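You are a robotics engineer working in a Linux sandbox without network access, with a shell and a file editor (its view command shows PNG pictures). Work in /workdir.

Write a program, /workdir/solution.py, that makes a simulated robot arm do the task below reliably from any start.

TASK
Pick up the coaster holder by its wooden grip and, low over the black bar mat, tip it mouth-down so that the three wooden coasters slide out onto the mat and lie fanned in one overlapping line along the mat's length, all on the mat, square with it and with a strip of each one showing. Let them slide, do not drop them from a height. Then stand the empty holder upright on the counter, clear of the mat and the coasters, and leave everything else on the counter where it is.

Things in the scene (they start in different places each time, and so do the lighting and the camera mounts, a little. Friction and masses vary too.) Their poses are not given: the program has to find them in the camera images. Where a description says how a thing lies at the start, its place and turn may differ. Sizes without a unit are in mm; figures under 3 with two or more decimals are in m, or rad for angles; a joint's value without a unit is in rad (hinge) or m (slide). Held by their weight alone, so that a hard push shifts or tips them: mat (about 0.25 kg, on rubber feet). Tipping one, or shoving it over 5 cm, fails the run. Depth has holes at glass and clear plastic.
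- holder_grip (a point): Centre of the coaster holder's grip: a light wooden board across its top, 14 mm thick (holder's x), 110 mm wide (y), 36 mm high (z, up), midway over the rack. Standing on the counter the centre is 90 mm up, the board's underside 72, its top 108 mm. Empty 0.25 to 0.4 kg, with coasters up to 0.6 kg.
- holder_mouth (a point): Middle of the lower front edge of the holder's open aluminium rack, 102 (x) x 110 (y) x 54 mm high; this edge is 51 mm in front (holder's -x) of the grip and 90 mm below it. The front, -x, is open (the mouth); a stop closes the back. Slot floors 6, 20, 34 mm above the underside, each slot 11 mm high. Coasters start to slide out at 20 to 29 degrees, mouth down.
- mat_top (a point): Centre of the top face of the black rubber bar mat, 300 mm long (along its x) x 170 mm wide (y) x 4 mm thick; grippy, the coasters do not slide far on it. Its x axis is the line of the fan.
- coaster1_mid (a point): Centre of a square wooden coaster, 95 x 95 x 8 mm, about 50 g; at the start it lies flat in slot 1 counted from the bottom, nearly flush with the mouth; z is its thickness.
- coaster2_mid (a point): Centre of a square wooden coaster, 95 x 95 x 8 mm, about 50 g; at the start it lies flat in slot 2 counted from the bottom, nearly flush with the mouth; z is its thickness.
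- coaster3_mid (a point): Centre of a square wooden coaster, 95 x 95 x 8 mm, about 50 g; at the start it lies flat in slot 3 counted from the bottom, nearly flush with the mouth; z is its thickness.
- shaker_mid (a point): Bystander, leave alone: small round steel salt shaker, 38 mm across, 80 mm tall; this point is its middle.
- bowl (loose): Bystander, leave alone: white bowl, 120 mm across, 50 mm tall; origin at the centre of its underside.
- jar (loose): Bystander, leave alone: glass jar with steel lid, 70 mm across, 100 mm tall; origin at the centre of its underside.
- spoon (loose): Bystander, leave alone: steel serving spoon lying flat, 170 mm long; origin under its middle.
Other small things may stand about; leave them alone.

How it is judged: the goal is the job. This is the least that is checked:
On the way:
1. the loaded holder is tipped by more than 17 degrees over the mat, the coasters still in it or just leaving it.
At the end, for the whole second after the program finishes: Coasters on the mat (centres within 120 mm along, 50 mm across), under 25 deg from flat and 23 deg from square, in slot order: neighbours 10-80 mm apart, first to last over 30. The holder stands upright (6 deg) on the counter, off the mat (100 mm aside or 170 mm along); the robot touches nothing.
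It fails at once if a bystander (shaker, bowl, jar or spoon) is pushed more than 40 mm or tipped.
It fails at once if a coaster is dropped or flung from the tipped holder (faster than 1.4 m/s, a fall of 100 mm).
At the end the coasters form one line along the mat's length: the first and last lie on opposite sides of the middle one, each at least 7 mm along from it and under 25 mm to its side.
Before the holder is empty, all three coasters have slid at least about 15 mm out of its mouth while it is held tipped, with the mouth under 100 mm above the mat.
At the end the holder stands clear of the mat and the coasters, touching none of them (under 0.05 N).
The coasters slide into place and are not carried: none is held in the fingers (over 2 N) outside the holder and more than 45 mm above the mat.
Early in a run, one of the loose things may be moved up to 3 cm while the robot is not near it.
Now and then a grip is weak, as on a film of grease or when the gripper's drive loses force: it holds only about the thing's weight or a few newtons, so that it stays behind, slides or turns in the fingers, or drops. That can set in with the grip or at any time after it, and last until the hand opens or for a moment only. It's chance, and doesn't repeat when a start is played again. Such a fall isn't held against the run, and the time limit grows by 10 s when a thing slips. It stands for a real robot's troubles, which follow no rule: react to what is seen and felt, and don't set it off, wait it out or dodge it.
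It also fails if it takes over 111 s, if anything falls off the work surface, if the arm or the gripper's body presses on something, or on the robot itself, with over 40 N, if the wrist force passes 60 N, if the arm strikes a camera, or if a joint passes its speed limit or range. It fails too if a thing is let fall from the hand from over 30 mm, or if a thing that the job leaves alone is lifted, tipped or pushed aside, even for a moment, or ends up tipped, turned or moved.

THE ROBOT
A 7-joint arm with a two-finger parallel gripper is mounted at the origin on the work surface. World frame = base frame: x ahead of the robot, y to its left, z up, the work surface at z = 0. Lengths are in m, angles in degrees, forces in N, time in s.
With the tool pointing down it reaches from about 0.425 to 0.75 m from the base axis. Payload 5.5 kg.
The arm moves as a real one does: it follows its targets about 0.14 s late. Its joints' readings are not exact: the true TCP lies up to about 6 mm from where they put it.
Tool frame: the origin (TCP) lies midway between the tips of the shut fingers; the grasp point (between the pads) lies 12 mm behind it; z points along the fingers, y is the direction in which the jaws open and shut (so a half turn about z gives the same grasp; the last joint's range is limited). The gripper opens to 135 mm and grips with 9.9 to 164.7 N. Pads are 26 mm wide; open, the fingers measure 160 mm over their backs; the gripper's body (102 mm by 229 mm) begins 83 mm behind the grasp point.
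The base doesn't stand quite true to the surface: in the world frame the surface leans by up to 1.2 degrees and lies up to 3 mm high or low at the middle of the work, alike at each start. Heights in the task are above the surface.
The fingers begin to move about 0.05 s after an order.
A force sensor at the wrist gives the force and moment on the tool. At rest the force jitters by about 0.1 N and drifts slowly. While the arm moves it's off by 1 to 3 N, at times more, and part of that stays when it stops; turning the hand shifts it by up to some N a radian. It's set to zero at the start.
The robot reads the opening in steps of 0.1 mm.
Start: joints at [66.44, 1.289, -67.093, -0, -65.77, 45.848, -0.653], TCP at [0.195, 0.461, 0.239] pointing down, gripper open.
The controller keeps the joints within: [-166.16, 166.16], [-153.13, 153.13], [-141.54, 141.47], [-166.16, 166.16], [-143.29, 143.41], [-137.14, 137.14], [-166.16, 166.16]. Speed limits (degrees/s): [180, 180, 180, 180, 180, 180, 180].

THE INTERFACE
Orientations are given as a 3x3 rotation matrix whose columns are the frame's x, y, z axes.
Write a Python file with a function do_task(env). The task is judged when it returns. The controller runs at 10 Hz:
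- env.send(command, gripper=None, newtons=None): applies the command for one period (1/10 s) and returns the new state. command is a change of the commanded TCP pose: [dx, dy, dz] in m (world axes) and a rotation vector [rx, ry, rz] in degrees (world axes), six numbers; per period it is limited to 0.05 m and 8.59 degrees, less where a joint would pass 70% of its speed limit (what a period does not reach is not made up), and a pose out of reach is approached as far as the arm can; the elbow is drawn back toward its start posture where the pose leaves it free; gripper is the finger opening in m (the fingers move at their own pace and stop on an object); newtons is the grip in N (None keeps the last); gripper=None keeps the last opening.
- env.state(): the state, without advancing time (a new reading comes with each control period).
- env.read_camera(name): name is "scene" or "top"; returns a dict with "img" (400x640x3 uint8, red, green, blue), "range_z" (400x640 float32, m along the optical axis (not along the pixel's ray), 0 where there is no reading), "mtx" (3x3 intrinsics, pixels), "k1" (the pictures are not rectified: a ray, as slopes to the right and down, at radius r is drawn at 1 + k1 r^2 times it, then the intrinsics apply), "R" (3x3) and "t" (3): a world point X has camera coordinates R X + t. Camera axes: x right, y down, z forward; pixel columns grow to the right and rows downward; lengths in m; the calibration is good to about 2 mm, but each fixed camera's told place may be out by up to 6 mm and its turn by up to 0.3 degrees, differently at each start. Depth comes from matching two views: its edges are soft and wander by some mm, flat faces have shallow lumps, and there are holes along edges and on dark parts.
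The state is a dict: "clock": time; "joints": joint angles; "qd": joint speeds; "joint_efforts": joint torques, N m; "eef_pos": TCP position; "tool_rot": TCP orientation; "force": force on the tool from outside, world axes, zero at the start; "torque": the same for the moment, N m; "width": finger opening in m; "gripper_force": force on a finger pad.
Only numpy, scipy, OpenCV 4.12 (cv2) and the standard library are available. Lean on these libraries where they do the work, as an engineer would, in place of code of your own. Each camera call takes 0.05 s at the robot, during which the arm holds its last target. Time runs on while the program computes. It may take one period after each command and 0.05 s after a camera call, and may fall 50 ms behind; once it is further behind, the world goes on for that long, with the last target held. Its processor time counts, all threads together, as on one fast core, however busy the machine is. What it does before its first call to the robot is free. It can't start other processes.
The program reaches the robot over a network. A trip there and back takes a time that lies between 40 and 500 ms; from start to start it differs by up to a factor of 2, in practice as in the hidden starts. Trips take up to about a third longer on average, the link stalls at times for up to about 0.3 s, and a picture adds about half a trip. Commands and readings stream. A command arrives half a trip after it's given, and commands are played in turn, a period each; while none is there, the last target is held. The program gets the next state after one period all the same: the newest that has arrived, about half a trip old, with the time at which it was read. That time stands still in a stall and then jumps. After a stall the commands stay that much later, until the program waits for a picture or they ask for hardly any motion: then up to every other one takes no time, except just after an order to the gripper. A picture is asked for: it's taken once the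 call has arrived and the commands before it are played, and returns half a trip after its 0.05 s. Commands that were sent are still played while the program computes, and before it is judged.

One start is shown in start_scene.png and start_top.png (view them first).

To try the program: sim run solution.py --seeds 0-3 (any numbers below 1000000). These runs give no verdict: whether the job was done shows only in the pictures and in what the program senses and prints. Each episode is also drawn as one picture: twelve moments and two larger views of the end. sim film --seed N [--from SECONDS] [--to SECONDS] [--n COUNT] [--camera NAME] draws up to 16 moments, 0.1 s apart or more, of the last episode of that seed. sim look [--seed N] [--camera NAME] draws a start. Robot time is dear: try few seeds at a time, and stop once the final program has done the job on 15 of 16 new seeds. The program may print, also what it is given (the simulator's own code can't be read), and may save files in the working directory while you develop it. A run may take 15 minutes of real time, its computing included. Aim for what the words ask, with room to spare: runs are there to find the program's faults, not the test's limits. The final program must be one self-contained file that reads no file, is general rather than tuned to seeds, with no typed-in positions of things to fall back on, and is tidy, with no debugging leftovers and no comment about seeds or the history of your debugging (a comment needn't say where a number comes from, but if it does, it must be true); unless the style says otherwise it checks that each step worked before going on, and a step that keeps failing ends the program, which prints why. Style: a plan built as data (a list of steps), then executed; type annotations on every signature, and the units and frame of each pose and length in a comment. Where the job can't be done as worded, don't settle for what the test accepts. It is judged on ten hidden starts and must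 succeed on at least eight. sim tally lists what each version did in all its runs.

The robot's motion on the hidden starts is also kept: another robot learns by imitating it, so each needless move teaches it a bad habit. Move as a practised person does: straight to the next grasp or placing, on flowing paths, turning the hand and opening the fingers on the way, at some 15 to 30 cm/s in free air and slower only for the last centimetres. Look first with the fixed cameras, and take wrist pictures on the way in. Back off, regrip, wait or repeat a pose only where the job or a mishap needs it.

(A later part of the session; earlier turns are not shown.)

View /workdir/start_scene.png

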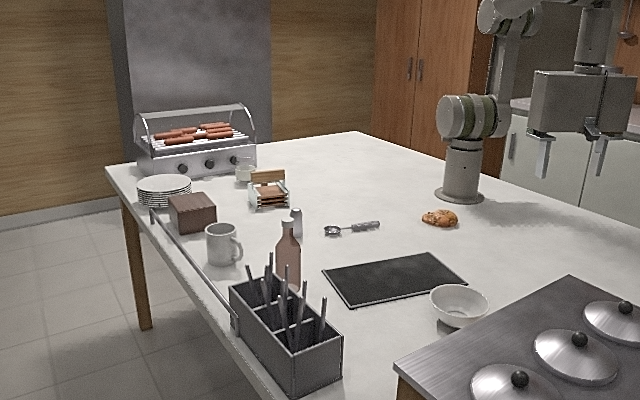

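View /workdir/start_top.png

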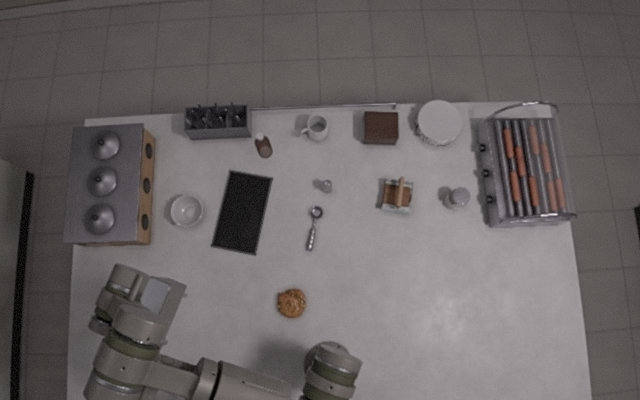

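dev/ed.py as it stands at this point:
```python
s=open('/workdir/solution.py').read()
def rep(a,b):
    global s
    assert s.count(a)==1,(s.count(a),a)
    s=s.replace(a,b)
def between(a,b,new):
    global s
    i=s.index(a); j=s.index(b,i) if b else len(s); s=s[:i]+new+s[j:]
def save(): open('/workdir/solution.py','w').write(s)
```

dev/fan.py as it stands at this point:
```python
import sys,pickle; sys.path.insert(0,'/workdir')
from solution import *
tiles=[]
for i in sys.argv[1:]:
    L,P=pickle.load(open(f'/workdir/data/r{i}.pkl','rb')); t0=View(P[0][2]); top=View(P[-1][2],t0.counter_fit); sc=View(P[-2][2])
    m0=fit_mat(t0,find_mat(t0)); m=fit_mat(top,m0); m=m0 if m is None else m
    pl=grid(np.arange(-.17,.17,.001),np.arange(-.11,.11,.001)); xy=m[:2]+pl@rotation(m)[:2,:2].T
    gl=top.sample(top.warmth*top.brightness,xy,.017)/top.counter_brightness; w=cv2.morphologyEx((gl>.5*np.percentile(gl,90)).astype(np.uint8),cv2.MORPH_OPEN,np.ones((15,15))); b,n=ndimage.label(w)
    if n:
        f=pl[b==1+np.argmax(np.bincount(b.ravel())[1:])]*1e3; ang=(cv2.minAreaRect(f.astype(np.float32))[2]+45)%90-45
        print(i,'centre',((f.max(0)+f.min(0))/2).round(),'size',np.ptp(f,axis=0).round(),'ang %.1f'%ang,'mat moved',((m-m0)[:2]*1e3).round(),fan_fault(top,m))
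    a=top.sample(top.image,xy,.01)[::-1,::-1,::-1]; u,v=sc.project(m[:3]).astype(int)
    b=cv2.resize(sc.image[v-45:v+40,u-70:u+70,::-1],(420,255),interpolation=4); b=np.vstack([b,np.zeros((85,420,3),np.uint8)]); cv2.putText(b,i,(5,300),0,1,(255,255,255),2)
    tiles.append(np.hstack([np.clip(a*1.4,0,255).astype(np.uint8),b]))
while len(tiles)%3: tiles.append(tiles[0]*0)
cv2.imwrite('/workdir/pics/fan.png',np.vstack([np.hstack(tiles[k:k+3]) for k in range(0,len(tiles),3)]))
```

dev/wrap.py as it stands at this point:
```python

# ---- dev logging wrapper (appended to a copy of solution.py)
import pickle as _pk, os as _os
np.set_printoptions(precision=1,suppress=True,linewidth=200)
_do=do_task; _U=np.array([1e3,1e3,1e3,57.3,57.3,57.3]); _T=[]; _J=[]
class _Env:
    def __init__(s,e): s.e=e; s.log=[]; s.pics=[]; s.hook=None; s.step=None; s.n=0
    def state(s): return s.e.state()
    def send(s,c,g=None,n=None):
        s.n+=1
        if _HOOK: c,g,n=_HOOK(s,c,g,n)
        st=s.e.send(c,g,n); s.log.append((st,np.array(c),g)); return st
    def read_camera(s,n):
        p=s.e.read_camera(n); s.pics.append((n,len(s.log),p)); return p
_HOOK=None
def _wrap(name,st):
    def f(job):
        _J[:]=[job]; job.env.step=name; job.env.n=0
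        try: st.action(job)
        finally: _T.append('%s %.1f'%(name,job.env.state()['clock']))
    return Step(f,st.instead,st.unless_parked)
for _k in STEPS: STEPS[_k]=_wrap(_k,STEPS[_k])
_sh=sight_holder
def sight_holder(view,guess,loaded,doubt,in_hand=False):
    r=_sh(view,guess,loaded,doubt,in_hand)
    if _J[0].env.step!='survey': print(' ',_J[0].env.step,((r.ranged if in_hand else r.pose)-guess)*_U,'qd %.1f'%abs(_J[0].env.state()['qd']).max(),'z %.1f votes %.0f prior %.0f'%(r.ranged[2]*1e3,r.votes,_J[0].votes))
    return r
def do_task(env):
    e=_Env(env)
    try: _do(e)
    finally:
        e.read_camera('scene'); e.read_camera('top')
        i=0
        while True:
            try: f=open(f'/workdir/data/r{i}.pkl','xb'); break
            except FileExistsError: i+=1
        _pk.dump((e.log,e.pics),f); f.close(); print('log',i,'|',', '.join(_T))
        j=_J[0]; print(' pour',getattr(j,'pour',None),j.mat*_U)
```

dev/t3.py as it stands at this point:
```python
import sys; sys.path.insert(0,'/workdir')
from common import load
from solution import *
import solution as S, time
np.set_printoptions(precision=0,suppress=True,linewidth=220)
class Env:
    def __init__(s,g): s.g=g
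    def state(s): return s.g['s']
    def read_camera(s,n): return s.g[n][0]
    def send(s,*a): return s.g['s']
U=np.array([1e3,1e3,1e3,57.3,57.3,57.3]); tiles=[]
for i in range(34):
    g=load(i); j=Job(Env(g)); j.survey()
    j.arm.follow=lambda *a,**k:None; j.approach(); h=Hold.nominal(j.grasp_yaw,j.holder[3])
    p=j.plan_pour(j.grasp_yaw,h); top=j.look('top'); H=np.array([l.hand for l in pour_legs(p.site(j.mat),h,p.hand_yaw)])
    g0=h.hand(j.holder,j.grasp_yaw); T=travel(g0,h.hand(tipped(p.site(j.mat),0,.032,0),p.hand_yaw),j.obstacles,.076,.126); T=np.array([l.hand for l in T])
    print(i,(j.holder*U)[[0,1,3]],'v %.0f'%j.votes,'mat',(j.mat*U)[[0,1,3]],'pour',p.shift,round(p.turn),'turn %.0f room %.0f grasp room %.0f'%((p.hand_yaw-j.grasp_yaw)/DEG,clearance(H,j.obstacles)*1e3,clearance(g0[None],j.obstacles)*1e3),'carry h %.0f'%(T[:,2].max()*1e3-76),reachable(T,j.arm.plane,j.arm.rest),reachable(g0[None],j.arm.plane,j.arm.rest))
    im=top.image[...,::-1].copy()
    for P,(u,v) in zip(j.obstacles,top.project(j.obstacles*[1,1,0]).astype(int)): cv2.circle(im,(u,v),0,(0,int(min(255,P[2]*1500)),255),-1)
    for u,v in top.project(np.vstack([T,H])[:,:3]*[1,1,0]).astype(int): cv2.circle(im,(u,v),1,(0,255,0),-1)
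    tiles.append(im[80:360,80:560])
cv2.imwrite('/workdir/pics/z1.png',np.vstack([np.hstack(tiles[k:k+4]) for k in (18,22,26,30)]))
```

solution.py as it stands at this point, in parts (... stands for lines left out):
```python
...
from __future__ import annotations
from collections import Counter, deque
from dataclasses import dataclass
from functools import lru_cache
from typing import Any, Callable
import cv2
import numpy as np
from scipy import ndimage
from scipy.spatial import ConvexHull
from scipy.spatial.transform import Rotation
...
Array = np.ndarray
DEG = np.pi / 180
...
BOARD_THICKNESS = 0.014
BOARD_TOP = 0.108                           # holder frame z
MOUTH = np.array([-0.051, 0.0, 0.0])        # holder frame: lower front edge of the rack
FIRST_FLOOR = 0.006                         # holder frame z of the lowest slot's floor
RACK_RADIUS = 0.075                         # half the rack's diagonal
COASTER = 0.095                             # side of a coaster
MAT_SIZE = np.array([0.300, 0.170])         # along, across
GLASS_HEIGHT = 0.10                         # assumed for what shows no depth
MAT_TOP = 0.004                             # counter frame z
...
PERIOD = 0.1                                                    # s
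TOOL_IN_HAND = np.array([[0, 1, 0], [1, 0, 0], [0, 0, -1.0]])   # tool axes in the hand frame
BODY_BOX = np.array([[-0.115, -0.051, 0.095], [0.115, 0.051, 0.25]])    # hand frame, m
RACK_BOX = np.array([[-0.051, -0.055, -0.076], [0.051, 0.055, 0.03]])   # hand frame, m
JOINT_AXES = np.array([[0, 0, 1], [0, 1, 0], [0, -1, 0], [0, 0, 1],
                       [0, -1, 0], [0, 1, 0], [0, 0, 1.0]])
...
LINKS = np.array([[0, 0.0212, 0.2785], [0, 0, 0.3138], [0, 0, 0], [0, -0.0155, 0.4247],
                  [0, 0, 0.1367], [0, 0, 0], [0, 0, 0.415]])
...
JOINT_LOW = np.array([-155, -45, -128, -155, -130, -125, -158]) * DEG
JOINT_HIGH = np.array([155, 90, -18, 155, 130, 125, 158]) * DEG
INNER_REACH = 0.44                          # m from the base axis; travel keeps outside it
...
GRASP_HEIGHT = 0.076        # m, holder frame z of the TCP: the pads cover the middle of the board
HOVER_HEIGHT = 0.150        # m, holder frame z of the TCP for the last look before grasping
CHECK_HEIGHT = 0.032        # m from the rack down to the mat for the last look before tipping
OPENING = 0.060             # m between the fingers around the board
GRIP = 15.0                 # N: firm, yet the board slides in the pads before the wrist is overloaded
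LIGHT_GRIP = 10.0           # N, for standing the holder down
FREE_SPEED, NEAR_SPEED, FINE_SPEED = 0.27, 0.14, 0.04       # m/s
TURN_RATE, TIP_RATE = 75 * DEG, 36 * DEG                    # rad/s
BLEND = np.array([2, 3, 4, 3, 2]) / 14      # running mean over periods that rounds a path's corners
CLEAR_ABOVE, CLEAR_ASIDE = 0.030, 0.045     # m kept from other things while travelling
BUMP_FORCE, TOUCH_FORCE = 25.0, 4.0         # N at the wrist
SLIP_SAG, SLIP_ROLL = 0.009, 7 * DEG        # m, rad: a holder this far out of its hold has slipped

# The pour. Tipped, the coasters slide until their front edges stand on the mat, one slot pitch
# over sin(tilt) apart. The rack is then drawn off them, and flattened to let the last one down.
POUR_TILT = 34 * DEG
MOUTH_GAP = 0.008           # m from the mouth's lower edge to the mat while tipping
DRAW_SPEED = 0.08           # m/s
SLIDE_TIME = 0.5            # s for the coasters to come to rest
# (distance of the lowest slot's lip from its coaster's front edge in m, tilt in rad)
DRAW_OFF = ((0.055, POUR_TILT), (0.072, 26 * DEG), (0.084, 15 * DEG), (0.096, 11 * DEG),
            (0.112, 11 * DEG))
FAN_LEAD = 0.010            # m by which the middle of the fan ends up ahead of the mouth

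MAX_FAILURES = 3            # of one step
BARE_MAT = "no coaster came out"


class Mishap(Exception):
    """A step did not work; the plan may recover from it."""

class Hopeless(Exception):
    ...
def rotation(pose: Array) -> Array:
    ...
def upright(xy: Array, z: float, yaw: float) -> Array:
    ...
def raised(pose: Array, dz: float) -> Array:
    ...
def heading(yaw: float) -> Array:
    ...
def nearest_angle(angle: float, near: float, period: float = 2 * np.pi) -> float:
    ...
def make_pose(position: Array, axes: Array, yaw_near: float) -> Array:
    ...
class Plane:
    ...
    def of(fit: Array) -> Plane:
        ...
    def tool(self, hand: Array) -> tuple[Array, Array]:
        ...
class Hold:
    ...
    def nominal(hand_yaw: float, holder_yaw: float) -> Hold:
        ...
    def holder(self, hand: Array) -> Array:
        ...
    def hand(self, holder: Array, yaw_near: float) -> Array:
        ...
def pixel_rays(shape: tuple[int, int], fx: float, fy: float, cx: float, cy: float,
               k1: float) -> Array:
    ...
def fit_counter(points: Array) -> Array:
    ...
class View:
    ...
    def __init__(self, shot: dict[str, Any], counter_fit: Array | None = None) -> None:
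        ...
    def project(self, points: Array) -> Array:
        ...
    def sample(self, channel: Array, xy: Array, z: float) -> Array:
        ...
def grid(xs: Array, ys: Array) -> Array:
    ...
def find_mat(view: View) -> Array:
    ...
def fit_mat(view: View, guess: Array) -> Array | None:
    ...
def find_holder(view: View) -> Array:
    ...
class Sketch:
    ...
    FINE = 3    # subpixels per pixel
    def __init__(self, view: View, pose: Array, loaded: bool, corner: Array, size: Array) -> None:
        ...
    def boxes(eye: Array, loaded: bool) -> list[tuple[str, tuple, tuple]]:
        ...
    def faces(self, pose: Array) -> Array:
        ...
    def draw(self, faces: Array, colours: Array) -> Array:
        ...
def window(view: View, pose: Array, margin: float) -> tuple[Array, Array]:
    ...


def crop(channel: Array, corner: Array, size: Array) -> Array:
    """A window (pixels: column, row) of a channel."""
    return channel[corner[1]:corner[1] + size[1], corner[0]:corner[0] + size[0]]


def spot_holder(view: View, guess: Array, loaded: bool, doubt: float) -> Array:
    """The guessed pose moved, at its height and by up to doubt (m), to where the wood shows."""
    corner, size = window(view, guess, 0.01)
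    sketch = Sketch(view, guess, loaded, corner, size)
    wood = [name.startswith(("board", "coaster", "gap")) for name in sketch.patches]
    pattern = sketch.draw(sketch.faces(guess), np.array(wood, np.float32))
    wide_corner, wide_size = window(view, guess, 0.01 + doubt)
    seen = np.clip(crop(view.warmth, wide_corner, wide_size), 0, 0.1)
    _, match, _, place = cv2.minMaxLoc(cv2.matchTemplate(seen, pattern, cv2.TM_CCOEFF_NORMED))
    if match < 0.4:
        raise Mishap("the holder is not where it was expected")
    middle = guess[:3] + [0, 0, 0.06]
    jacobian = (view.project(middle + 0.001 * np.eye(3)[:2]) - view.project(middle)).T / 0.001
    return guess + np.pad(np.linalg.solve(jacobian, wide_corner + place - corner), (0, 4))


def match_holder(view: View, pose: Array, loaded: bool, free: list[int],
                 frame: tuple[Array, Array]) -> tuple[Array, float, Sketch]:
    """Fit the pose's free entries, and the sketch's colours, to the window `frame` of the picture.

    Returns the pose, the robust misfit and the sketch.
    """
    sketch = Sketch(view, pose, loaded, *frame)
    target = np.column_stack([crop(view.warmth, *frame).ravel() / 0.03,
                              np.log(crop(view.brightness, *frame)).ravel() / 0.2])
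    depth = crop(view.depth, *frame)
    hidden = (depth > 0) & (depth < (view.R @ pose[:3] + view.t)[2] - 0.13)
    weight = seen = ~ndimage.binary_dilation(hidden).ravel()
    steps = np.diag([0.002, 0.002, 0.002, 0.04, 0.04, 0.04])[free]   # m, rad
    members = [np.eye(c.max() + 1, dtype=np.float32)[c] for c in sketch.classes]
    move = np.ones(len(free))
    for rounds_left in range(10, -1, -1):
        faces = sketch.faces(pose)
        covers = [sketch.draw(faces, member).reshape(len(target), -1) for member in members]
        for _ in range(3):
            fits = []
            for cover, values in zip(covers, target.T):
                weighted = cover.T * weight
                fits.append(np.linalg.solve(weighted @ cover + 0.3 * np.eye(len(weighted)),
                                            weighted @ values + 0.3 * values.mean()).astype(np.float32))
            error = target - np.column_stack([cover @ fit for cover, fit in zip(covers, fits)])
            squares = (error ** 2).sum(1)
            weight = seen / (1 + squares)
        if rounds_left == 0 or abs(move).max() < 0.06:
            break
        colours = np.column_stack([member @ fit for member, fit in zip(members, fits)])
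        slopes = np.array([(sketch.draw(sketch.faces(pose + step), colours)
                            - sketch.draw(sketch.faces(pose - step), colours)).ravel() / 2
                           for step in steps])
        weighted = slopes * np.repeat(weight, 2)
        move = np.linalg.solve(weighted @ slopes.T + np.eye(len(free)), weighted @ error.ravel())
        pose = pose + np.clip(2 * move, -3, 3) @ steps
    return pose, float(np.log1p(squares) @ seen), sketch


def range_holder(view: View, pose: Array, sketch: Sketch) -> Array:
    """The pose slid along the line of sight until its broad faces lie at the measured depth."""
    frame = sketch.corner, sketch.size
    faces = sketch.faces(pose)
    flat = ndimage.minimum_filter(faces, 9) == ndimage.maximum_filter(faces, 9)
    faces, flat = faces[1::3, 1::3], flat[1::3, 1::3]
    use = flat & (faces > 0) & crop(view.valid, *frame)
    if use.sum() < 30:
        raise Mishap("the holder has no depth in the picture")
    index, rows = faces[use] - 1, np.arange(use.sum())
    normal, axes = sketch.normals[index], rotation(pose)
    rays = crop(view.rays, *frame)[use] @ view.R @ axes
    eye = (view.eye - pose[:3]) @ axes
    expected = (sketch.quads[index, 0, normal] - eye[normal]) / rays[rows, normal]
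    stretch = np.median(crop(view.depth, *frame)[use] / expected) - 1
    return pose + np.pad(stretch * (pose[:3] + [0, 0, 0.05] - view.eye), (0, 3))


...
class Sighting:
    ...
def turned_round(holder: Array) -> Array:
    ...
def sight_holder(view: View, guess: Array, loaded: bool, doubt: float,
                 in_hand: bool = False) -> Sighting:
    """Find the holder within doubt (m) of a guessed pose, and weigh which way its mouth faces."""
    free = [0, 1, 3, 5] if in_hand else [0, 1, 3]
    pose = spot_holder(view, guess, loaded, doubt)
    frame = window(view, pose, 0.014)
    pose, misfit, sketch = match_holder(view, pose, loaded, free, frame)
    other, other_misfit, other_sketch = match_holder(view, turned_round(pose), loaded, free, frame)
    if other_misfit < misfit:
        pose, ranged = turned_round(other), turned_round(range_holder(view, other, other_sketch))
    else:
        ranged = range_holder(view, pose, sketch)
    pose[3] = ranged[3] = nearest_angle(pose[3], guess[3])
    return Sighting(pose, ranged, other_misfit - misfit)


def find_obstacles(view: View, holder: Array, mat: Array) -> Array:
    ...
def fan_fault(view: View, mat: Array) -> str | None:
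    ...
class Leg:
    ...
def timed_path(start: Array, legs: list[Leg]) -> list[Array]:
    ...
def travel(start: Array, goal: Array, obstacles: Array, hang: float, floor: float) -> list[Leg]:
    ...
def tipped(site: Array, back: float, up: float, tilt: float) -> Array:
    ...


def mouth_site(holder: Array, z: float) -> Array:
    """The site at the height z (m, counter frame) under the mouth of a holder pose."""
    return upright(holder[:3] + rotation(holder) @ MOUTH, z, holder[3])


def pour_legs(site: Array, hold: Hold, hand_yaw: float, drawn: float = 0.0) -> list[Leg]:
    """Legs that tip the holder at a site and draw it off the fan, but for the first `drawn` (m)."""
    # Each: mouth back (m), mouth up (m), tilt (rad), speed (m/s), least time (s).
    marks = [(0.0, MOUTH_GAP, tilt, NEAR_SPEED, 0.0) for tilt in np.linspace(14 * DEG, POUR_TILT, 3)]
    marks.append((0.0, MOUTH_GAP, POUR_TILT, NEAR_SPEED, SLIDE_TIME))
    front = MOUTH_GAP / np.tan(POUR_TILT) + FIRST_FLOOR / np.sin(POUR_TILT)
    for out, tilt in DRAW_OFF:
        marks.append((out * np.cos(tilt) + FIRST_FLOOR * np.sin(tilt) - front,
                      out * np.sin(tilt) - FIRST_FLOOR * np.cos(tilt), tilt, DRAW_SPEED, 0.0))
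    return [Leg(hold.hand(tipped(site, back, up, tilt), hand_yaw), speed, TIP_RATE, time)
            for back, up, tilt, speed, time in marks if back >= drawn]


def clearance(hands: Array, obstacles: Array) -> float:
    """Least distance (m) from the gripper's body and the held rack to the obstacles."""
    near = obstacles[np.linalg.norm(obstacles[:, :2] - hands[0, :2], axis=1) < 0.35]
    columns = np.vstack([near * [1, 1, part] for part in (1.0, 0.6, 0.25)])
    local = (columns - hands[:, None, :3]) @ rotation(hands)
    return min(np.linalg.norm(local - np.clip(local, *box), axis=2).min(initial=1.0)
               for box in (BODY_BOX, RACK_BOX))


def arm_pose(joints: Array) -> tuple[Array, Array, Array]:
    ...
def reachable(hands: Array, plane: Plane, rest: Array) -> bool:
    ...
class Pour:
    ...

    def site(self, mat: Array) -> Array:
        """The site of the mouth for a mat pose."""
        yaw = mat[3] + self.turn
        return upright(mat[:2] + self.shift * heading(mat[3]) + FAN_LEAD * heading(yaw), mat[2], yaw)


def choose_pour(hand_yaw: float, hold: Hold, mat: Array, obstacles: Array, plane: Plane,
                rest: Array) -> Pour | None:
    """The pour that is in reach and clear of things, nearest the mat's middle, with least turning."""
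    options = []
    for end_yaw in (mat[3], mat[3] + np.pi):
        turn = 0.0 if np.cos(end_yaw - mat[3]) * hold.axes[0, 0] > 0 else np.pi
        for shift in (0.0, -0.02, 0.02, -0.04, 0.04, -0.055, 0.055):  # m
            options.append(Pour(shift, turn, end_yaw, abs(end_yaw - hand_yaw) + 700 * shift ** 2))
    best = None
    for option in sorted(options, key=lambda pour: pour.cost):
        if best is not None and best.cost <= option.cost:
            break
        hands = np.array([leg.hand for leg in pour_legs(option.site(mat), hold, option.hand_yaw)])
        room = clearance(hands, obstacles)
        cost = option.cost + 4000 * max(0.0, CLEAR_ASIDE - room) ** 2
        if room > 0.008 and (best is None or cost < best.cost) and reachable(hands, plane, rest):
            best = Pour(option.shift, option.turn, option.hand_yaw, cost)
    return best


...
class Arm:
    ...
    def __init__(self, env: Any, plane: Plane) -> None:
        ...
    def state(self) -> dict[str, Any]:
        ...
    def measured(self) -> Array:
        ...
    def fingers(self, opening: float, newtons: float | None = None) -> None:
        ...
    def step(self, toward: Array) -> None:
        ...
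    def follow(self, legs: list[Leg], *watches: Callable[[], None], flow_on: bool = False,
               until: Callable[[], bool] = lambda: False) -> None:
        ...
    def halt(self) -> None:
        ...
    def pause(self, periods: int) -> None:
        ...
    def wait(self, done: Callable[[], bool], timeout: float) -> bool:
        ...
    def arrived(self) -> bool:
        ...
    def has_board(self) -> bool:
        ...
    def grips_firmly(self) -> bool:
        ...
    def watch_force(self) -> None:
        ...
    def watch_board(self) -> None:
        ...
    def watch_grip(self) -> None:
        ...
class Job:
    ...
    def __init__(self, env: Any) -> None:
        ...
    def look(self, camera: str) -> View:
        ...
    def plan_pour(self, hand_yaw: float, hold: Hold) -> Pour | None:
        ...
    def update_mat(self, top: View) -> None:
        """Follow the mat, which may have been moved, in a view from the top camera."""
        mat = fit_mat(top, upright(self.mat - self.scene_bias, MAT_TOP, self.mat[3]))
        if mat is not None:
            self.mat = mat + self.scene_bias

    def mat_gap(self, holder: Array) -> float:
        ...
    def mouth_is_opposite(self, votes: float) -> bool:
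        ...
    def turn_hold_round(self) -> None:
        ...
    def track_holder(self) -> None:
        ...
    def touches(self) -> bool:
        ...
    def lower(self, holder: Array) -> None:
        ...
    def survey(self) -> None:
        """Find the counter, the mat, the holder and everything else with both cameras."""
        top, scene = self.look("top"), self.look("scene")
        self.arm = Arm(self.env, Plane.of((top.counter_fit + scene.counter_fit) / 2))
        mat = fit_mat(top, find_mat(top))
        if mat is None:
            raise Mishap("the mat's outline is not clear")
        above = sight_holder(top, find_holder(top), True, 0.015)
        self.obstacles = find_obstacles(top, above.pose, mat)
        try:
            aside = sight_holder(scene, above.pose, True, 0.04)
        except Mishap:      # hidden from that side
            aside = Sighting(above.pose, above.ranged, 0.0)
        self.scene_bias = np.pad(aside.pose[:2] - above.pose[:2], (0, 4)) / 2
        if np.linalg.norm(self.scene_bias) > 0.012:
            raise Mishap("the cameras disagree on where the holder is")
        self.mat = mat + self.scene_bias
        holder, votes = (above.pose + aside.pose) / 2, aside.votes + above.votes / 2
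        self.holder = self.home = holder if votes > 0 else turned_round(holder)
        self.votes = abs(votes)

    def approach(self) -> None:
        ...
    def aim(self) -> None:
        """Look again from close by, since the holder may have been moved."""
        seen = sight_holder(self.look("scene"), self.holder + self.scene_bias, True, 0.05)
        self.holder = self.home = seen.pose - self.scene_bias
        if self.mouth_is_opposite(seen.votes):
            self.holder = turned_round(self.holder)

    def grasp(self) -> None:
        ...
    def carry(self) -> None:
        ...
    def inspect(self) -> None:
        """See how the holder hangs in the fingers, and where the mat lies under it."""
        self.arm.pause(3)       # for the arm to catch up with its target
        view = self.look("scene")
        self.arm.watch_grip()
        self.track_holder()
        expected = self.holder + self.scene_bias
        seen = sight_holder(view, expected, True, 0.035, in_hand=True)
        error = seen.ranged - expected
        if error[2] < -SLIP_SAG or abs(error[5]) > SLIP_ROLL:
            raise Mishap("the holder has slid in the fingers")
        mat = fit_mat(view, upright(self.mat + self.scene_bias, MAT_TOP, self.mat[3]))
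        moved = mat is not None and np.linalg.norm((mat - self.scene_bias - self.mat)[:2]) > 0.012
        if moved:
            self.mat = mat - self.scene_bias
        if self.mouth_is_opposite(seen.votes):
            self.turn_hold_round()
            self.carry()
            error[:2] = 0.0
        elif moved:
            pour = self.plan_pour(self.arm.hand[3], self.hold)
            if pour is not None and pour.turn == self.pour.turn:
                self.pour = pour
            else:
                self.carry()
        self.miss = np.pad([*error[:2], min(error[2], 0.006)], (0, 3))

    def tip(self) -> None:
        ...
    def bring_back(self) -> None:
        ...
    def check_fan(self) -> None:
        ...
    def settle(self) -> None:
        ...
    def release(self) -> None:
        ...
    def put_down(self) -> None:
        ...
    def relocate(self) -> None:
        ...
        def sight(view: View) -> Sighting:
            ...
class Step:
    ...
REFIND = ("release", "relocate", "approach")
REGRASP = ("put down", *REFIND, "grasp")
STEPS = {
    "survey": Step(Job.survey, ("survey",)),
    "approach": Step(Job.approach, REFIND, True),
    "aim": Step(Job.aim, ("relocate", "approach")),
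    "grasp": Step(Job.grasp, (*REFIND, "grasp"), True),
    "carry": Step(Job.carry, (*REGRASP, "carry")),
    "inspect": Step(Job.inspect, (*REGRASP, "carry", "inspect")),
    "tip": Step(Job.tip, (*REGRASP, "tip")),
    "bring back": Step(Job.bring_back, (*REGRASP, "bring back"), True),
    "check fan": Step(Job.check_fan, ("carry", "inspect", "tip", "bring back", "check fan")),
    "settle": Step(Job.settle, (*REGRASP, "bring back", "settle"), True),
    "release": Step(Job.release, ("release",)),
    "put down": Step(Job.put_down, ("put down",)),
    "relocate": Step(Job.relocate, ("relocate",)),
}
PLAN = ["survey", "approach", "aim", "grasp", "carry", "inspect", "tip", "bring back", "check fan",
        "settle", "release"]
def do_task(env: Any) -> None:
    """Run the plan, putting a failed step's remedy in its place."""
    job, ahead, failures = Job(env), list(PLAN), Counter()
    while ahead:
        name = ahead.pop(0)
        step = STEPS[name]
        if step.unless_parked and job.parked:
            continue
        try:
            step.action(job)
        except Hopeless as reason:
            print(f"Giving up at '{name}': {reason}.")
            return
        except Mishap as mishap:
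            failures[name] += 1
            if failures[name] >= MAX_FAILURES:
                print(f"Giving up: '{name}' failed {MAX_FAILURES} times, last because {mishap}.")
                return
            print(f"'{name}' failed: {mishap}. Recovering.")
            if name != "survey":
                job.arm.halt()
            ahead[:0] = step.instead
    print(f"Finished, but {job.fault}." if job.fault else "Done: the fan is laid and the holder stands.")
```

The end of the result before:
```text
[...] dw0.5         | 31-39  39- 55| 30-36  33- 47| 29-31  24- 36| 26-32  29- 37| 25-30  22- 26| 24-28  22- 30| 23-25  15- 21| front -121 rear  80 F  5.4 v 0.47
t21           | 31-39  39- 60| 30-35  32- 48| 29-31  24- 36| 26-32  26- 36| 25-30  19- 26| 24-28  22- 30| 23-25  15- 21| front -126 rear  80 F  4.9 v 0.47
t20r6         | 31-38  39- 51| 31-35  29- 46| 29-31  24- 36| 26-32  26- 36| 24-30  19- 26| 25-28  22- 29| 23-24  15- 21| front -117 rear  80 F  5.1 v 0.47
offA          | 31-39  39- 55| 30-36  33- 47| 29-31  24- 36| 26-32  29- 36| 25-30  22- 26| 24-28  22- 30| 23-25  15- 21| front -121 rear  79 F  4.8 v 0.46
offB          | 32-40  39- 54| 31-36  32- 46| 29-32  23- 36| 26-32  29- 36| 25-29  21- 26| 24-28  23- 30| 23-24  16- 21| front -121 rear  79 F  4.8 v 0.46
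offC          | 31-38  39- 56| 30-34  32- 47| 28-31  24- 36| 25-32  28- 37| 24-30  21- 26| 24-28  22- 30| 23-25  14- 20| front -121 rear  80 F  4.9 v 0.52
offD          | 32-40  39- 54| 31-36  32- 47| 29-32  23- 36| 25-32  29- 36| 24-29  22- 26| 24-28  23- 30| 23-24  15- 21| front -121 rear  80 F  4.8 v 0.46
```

```bash
cd /workdir/dev; python3 - <<'E'
from ed import *
between("# The pour. Tipped","MAX_FAILURES",'''# The pour. Tipped, the coasters slide until their front edges stand on the mat, about one slot
# pitch over sin(tilt) apart. The tilt grows slowly where they begin to slide, or the top one skids.
# Each row: mouth back from its site (m), mouth above the mat (m), tilt (rad), least time taken (s).
TIPPING = ((0.0, 0.011, 11 * DEG, 0.0), (0.0, 0.007, 19 * DEG, 0.0), (0.0, 0.007, 28 * DEG, 1.1),
           (0.005, 0.011, 36 * DEG, 0.45), (0.005, 0.011, 36 * DEG, 0.25))
# The rack is then drawn off them, and flattened to let the last one down gently.
# Each row: distance of the lowest slot's lip from its coaster's front edge (m), tilt (rad).
DRAW_OFF = ((0.045, 36 * DEG), (0.060, 28 * DEG), (0.075, 22 * DEG), (0.086, 15 * DEG),
            (0.096, 11 * DEG), (0.112, 11 * DEG))
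DRAW_SPEED = 0.09           # m/s
FAN_LEAD = 0.015            # m by which the middle of the fan ends up ahead of the site
POUR_ROOM = 0.032           # m wanted between the rack or the gripper and other things

''')
between("    # Each: mouth back (m), mouth up","def clearance",'''    back, up, tilt, _ = TIPPING[-1]
    front = back - up / np.tan(tilt) - FIRST_FLOOR / np.sin(tilt)   # of the lowest coaster
    drawing = [(front + out * np.cos(tilt) + FIRST_FLOOR * np.sin(tilt),
                out * np.sin(tilt) - FIRST_FLOOR * np.cos(tilt), tilt, 0.0) for out, tilt in DRAW_OFF]
    return [Leg(hold.hand(tipped(site, back, up, tilt), hand_yaw), DRAW_SPEED, TIP_RATE, time)
            for back, up, tilt, time in (*TIPPING, *drawing) if back >= drawn]


''')
rep("4000 * max(0.0, CLEAR_ASIDE - room) ** 2","7000 * max(0.0, POUR_ROOM - room) ** 2")
rep("(0.0, -0.02, 0.02, -0.04, 0.04, -0.055, 0.055)","(0.0, -0.015, 0.015, -0.03, 0.03, -0.045, 0.045, -0.06, 0.06)")
rep("700 * shift ** 2","900 * shift ** 2")
rep("        self.obstacles = find_obstacles(top, above.pose, mat)\n","")
rep("        self.mat = mat + self.scene_bias\n        holder,","        self.mat = mat + self.scene_bias\n        self.obstacles = find_obstacles(top, above.pose, mat) + self.scene_bias[:3]\n        holder,")
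save()
E
python3 - <<'E'
s=open('/workdir/dev/wrap.py').read()
s=s.replace("print(' pour',getattr(j,'pour',None),j.mat*_U)","p=j.pour; print(' shift',p.shift,'turn %.0f'%p.turn,'room %.0f'%(1e3*clearance(np.array([l.hand for l in pour_legs(p.site(j.mat),j.hold,p.hand_yaw)]),j.obstacles)),j.mat*_U)")
open('/workdir/dev/wrap.py','w').write(s)
E
cd ..; cat solution.py dev/wrap.py > dev/run.py; for s in 9 29 27 14; do sim run dev/run.py --seeds $s | grep -v '^1 run'; done; python3 dev/fan.py 11 12 13 14
```

View /workdir/pics/fan.png

```text
seed 9: ran (21.33 s, 0.28 s of it while the program computed)
  peaks (forces smoothed over 0.04 s; joint_speed as a share of its limit): {'wrist_N': 19.37, 'joint_speed': 0.32}
  printed:
      aim [ 0.1  0.6  0.  -0.2  0.   0. ] qd 3.2 z -0.8 votes 719 prior 971
      inspect [ 3.8  5.1 -3.  -1.6  0.   0.1] qd 0.2 z 34.8 votes 189 prior 845
    Done: the fan is laid and the holder stands.
    log 11 | survey 0.9, approach 3.4, aim 4.0, grasp 5.5, carry 8.4, inspect 9.3, tip 13.1, bring back 16.6, check fan 17.1, settle 17.7, release 19.0
     shift -0.06 turn 0 room 18 [ 641.3 -133.6    4.     9.5    0.     0. ]
seed 9 drawn, picture: /workdir/pics/film_47_9.png
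seed 29: ran (20.92 s, 0.16 s of it while the program computed)
  peaks (forces smoothed over 0.04 s; joint_speed as a share of its limit): {'wrist_N': 10.46, 'joint_speed': 0.31}
  printed:
      aim [ 0.1 -0.   0.  -0.7  0.   0. ] qd 3.1 z 1.6 votes 370 prior 398
      inspect [ 7.3  7.6  1.3 -1.6  0.  -1.4] qd 0.5 z 38.9 votes 388 prior 384
    Done: the fan is laid and the holder stands.
    log 12 | survey 0.9, approach 4.4, aim 4.9, grasp 6.5, carry 9.2, inspect 10.0, tip 13.8, bring back 16.9, check fan 17.4, settle 17.4, release 18.6
     shift 0.0 turn 3 room 142 [440.4 197.7   4.   -7.9   0.    0. ]
seed 29 drawn, picture: /workdir/pics/film_48_29.png
seed 27: ran (20.42 s, 0.23 s of it while the program computed)
  peaks (forces smoothed over 0.04 s; joint_speed as a share of its limit): {'wrist_N': 9.02, 'joint_speed': 0.35}
  printed:
      aim [-0.3 -0.3  0.  -0.3  0.   0. ] qd 2.7 z 0.4 votes 388 prior 413
      inspect [20.5 -3.8  1.1 16.5  0.   0.5] qd 0.1 z 37.6 votes -33 prior 400
    Done: the fan is laid and the holder stands.
    log 13 | survey 0.8, approach 3.0, aim 3.5, grasp 5.0, carry 8.7, inspect 9.5, tip 13.5, bring back 16.4, check fan 16.9, settle 16.9, release 18.1
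     shift 0.0 turn 0 room 61 [ 654.2 -157.9    4.    -6.3    0.     0. ]
seed 27 drawn, picture: /workdir/pics/film_49_27.png
seed 14: ran (20.27 s, 0.43 s of it while the program computed)
  peaks (forces smoothed over 0.04 s; joint_speed as a share of its limit): {'wrist_N': 14.77, 'joint_speed': 0.31}
  printed:
      aim [-0.  -0.   0.   0.3  0.   0. ] qd 3.0 z -0.9 votes 538 prior 548
      inspect [ 8.5  0.2  0.4  4.   0.  -2.5] qd 0.2 z 37.4 votes 208 prior 543
    Done: the fan is laid and the holder stands.
    log 14 | survey 0.9, approach 3.2, aim 3.7, grasp 5.2, carry 8.1, inspect 8.9, tip 12.7, bring back 16.1, check fan 16.8, settle 16.8, release 18.0
     shift -0.06 turn 0 room 22 [ 655.4 -291.1    4.    12.3    0.     0. ]
seed 14 drawn, picture: /workdir/pics/film_50_14.png
11 centre [-61.  -1.] size [157. 102.] ang 0.0 mat moved [22.  8.] None
12 centre [-1. -1.] size [177. 101.] ang -1.1 mat moved [-10.  28.] None
13 centre [-15.   4.] size [167. 100.] ang 0.0 mat moved [ 12. -26.] None
14 centre [-45.   3.] size [143. 100.] ang 0.0 mat moved [22. -6.] None
```

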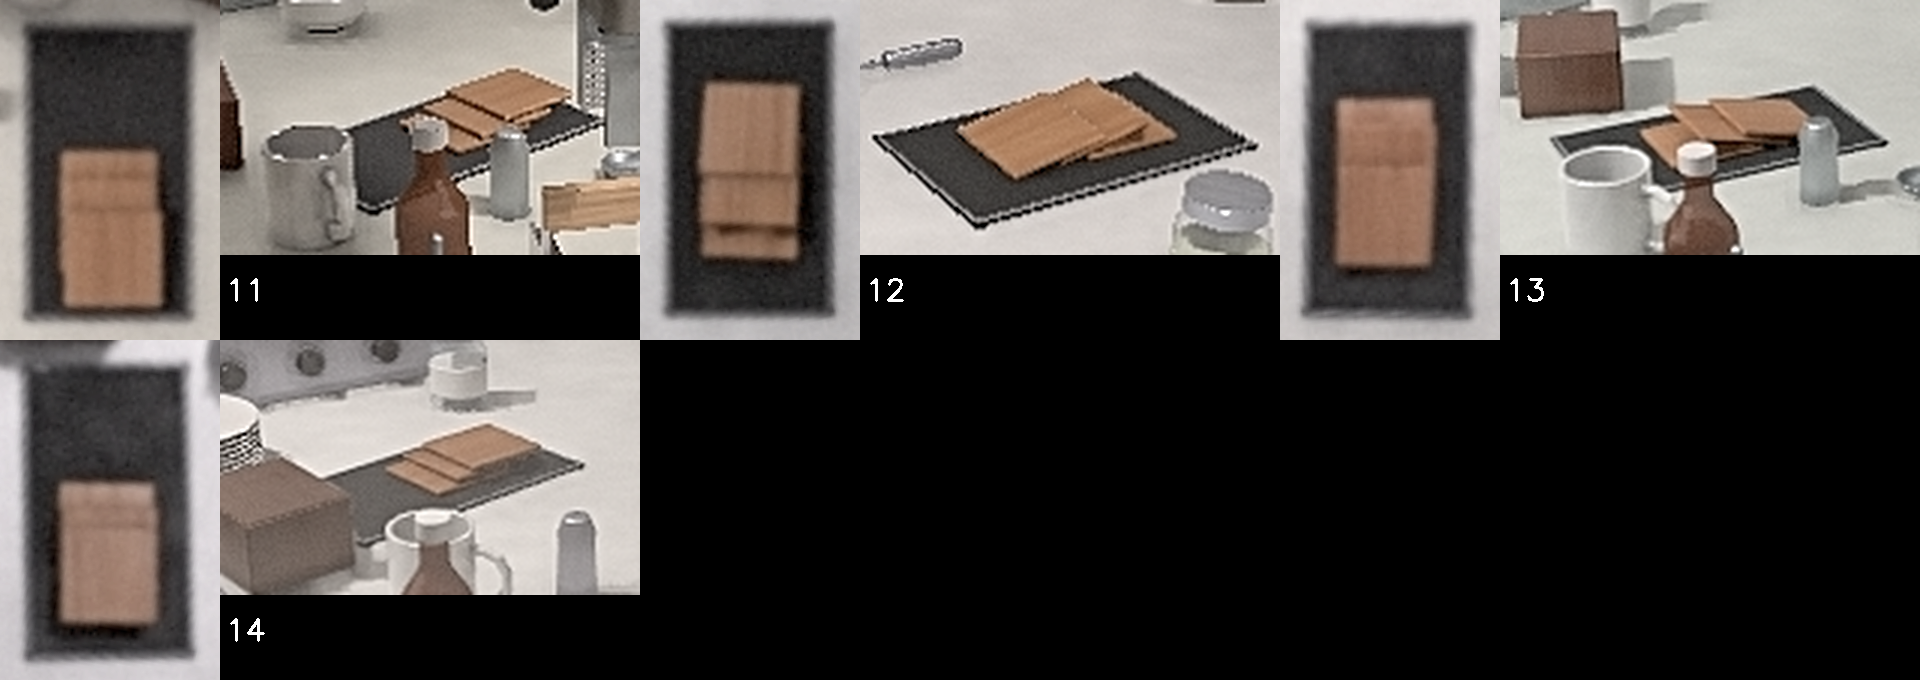

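```bash
cd /workdir/dev; python3 - <<'E'
from ed import *
rep('''def spot_holder(view: View, guess: Array, loaded: bool, doubt: float) -> Array:''','''def looks(view: View, frame: tuple[Array, Array]) -> Array:
    """Warmth and brightness of a window's pixels, one row each, in units of their usual scatter."""
    return np.column_stack([crop(view.warmth, *frame).ravel() / 0.03,
                            np.log(crop(view.brightness, *frame)).ravel() / 0.2])


def spot_holder(view: View, guess: Array, loaded: bool, doubt: float, backdrop: View | None) -> Array:''')
rep('''    wide_corner, wide_size = window(view, guess, 0.01 + doubt)
    seen = np.clip(crop(view.warmth, wide_corner, wide_size), 0, 0.1)
''','''    wide = window(view, guess, 0.01 + doubt)
    seen = np.clip(crop(view.warmth, *wide), 0, 0.1)
    if backdrop is not None:
        change = np.linalg.norm(looks(view, wide) - looks(backdrop, wide), axis=1)
        seen *= change.reshape(seen.shape) > 1
''')
rep("wide_corner + place","wide[0] + place")
between("def match_holder","def range_holder",'''def match_holder(view: View, pose: Array, loaded: bool, free: list[int], frame: tuple[Array, Array],
                 backdrop: View | None) -> tuple[Array, float, Sketch]:
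    """Fit the pose's free entries, and the sketch's colours, to the window `frame` of the picture.

    Returns the pose, the robust misfit and the sketch.
    """
    sketch, target = Sketch(view, pose, loaded, *frame), looks(view, frame)
    behind = np.zeros_like(target) if backdrop is None else looks(backdrop, frame)
    depth = crop(view.depth, *frame)
    hidden = (depth > 0) & (depth < (view.R @ pose[:3] + view.t)[2] - 0.13)
    weight = seen = ~ndimage.binary_dilation(hidden).ravel()
    steps = np.diag([0.002, 0.002, 0.002, 0.04, 0.04, 0.04])[free]   # m, rad
    members = [np.eye(c.max() + 1, dtype=np.float32)[c] for c in sketch.classes]
    is_background = (sketch.patches == "background").astype(np.float32)

    def picture(faces: Array, colours: Array) -> Array:
        drawn = sketch.draw(faces, np.column_stack([colours, is_background])).reshape(-1, 3)
        return drawn[:, :2] + drawn[:, 2:] * behind

    move = np.ones(len(free))
    for rounds_left in range(10, -1, -1):
        faces = sketch.faces(pose)
        covers = [sketch.draw(faces, member).reshape(len(target), -1) for member in members]
        own = target - sketch.draw(faces, is_background).reshape(-1, 1) * behind
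        for _ in range(3):
            fits = []
            for cover, values in zip(covers, own.T):
                weighted = cover.T * weight
                fits.append(np.linalg.solve(weighted @ cover + 0.3 * np.eye(len(weighted)),
                                            weighted @ values + 0.3 * target[:, len(fits)].mean()))
            error = own - np.column_stack([cover @ fit for cover, fit in zip(covers, fits)])
            squares = (error ** 2).sum(1)
            weight = seen / (1 + squares)
        if rounds_left == 0 or abs(move).max() < 0.06:
            break
        colours = np.column_stack([member @ fit for member, fit in zip(members, fits)]).astype(np.float32)
        slopes = np.array([(picture(sketch.faces(pose + step), colours)
                            - picture(sketch.faces(pose - step), colours)).ravel() / 2 for step in steps])
        weighted = slopes * np.repeat(weight, 2)
        move = np.linalg.solve(weighted @ slopes.T + np.eye(len(free)), weighted @ error.ravel())
        pose = pose + np.clip(2 * move, -3, 3) @ steps
    return pose, float(np.log1p(squares) @ seen), sketch


''')
rep("np.log(crop(view.brightness, *frame)).ravel() / 0.2])","np.log(crop(view.brightness, *frame) / view.counter_brightness).ravel() / 0.2])")
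rep("0.3 * target[:, len(fits)].mean()","0.3 * values.mean()")
between("                 in_hand: bool = False)","    if other_misfit",'''                 backdrop: View | None = None) -> Sighting:
    """Find the holder within doubt (m) of a guessed pose, and weigh which way its mouth faces.

    For a holder in the hand, give as backdrop an earlier view with that place empty. Its yaw is
    then taken as guessed, since the fingers set it, and its roll is fitted instead.
    """
    free = [0, 1, 3] if backdrop is None else [0, 1, 5]
    pose = spot_holder(view, guess, loaded, doubt, backdrop)
    frame = window(view, pose, 0.014)
    pose, misfit, sketch = match_holder(view, pose, loaded, free, frame, backdrop)
    other, other_misfit, other_sketch = match_holder(view, turned_round(pose), loaded, free, frame, backdrop)
''')
rep("0.035, in_hand=True)","0.035, self.backdrop)")
rep("    hold: Hold\n","    backdrop: View      # from the scene camera, with nothing over the mat\n    hold: Hold\n")
rep('''        seen = sight_holder(self.look("scene"), self.holder + self.scene_bias, True, 0.05)''','''        self.backdrop = self.look("scene")
        seen = sight_holder(self.backdrop, self.holder + self.scene_bias, True, 0.05)''')
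save()
E
sed -i 's/in_hand=False/in_hand=None/' wrap.py
cat > t6.py <<'E'
import sys,pickle,time; sys.path.insert(0,'/workdir')
from solution import *
np.set_printoptions(precision=1,suppress=True,linewidth=220);U=np.array([1e3,1e3,1e3,57.3,57.3,57.3]);T=[]
for i in sys.argv[1:]:
    L,P=pickle.load(open(f'/workdir/data/r{i}.pkl','rb'))
    class Env:
        k=0;s=L[0][0]
        def state(s): return s.s
        def read_camera(s,n): s.k+=1; return P[s.k-1][2]
    e=Env();j=Job(e);j.survey();j.aim(); n,k,p=P[4]; e.s=L[k][0]; v=View(p,j.counter_fits['scene'])
    h=j.arm.measured(); ex=Hold.nominal(0,0).holder(h)+j.scene_bias; o=[]
    t=time.time();s=sight_holder(v,ex,True,.035,j.backdrop);t=time.time()-t
    s2=sight_holder(v,ex+[0,0,.02,0,0,.12],True,.035,j.backdrop)
    print(i,(s.ranged-ex)*U,round(s.votes),'| perturbed',(s2.ranged-ex)*U,round(s2.votes),round(t,2))
    fr=window(v,ex,.04); sk=Sketch(v,s.ranged,True,*fr); f=cv2.resize((sk.faces(s.ranged)>0).astype(np.uint8),(360,360),interpolation=0)
    im=cv2.resize(crop(v.image,*fr)[...,::-1],(360,360),interpolation=2); im[(f!=np.roll(f,1,0))|(f!=np.roll(f,1,1))]=(0,255,0); T.append(im)
while len(T)%5: T.append(T[0]*0)
cv2.imwrite('/workdir/pics/z1.png',np.vstack([np.hstack(T[k:k+5]) for k in range(0,len(T),5)]))
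E
OMP_NUM_THREADS=1 python3 t6.py 5 6 7 8 9 10 11 12 13 14; OMP_NUM_THREADS=1 python3 t3.py | cut -c1-38 | paste - - -
```

View /workdir/pics/z1.png

```text
5 [ 5.1  6.5 -2.1  0.   0.  -0.2] 214 | perturbed [ 3.1  4.6 -1.6  0.   0.   0.3] 193 0.05
6 [ 4.9  9.5  2.9  0.   0.  -1.6] 99 | perturbed [ 3.7 11.2  0.9  0.   0.   3.8] 135 0.17
7 [ 4.7  1.8 -1.6  0.   0.  -0. ] 223 | perturbed [ 3.1 -0.  -1.1  0.   0.   1.1] 212 0.1
8 [ 7.   6.6  2.   0.   0.  -0.4] 417 | perturbed [4.6 4.2 3.2 0.  0.  0.3] 418 0.13
9 [ 7.   3.2  1.9  0.   0.  -0.2] 1 | perturbed [ 4.3  2.1  2.2 -0.   0.   1.1] -18 0.05
10 [ 1.5 -6.5 -3.9  0.   0.  -0.8] -91 | perturbed [ 1.2 -9.7 -1.5  0.   0.   0.8] -77 0.07
11 [ 4.4  4.8 -2.6  0.   0.  -0.5] 212 | perturbed [ 2.5  3.1 -2.2  0.   0.   0.1] 235 0.11
12 [7.7 5.9 2.  0.  0.  0.2] 381 | perturbed [4.9 3.7 3.3 0.  0.  1. ] 390 0.16
13 [ 8.9  1.1 -0.5  0.   0.  -0.1] 18 | perturbed [ 6.7  0.4 -0.   0.   0.   1.2] -3 0.07
14 [ 4.2  1.8 -1.9  0.   0.   0.4] 215 | perturbed [ 2.6 -0.5 -1.3  0.   0.   1.1] 199 0.06
0 [ 577. -252. -139.] v 377 mat [612. 	1 [530. 142.  37.] v 778 mat [ 616. -1	2 [ 511. -268.   -4.] v 171 mat [477. 
3 [502. 118.   7.] v 528 mat [ 546. -1	4 [ 572. -224.  -38.] v 0 mat [690. 12	5 [640. 146.  29.] v 889 mat [ 575. -2
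6 [ 604. -193.  122.] v 174 mat [623. 	7 [ 507. -257.  -49.] v 122 mat [573. 	8 [577. 189. -18.] v 237 mat [465. -68
9 [681. 207.  70.] v 900 mat [ 620. -1	10 [ 602. -254.  -59.] v 242 mat [707.	11 [666. 258. -48.] v 175 mat [ 613. -
12 [617. 304.  -9.] v 530 mat [ 635. -	13 [ 471. -288.   84.] v 310 mat [549.	14 [566. 200.  45.] v 548 mat [ 633. -
15 [ 496. -341.  -79.] v 316 mat [579.	16 [ 656. -125.  -14.] v 116 mat [521.	17 [505. 138. -89.] v 351 mat [ 580. -
18 [624. 234. 125.] v 80 mat [ 600. -1	19 [ 520.  364. -164.] v 523 mat [ 577	20 [523. 265. 110.] v 198 mat [ 576. -
21 [ 495. -206.  105.] v 262 mat [623.	22 [567. 179. -77.] v 377 mat [ 496. -	23 [ 502. -129.  -29.] v 64 mat [527. 
24 [610. 153.  70.] v 822 mat [ 543. -	25 [ 455. -298. -140.] v 294 mat [581.	26 [ 607. -126.  165.] v 151 mat [516.
27 [551. 186. 178.] v 403 mat [ 642. -	28 [ 551. -109.  105.] v 283 mat [537.	29 [ 503. -261. -149.] v 398 mat [450.
30 [ 614. -221.   77.] v 334 mat [553.	31 [508. 197. 103.] v 384 mat [ 565. -	32 [661. 273. 108.] v 326 mat [ 602. -
33 [627. 213.  27.] v 701 mat [ 558. -
```

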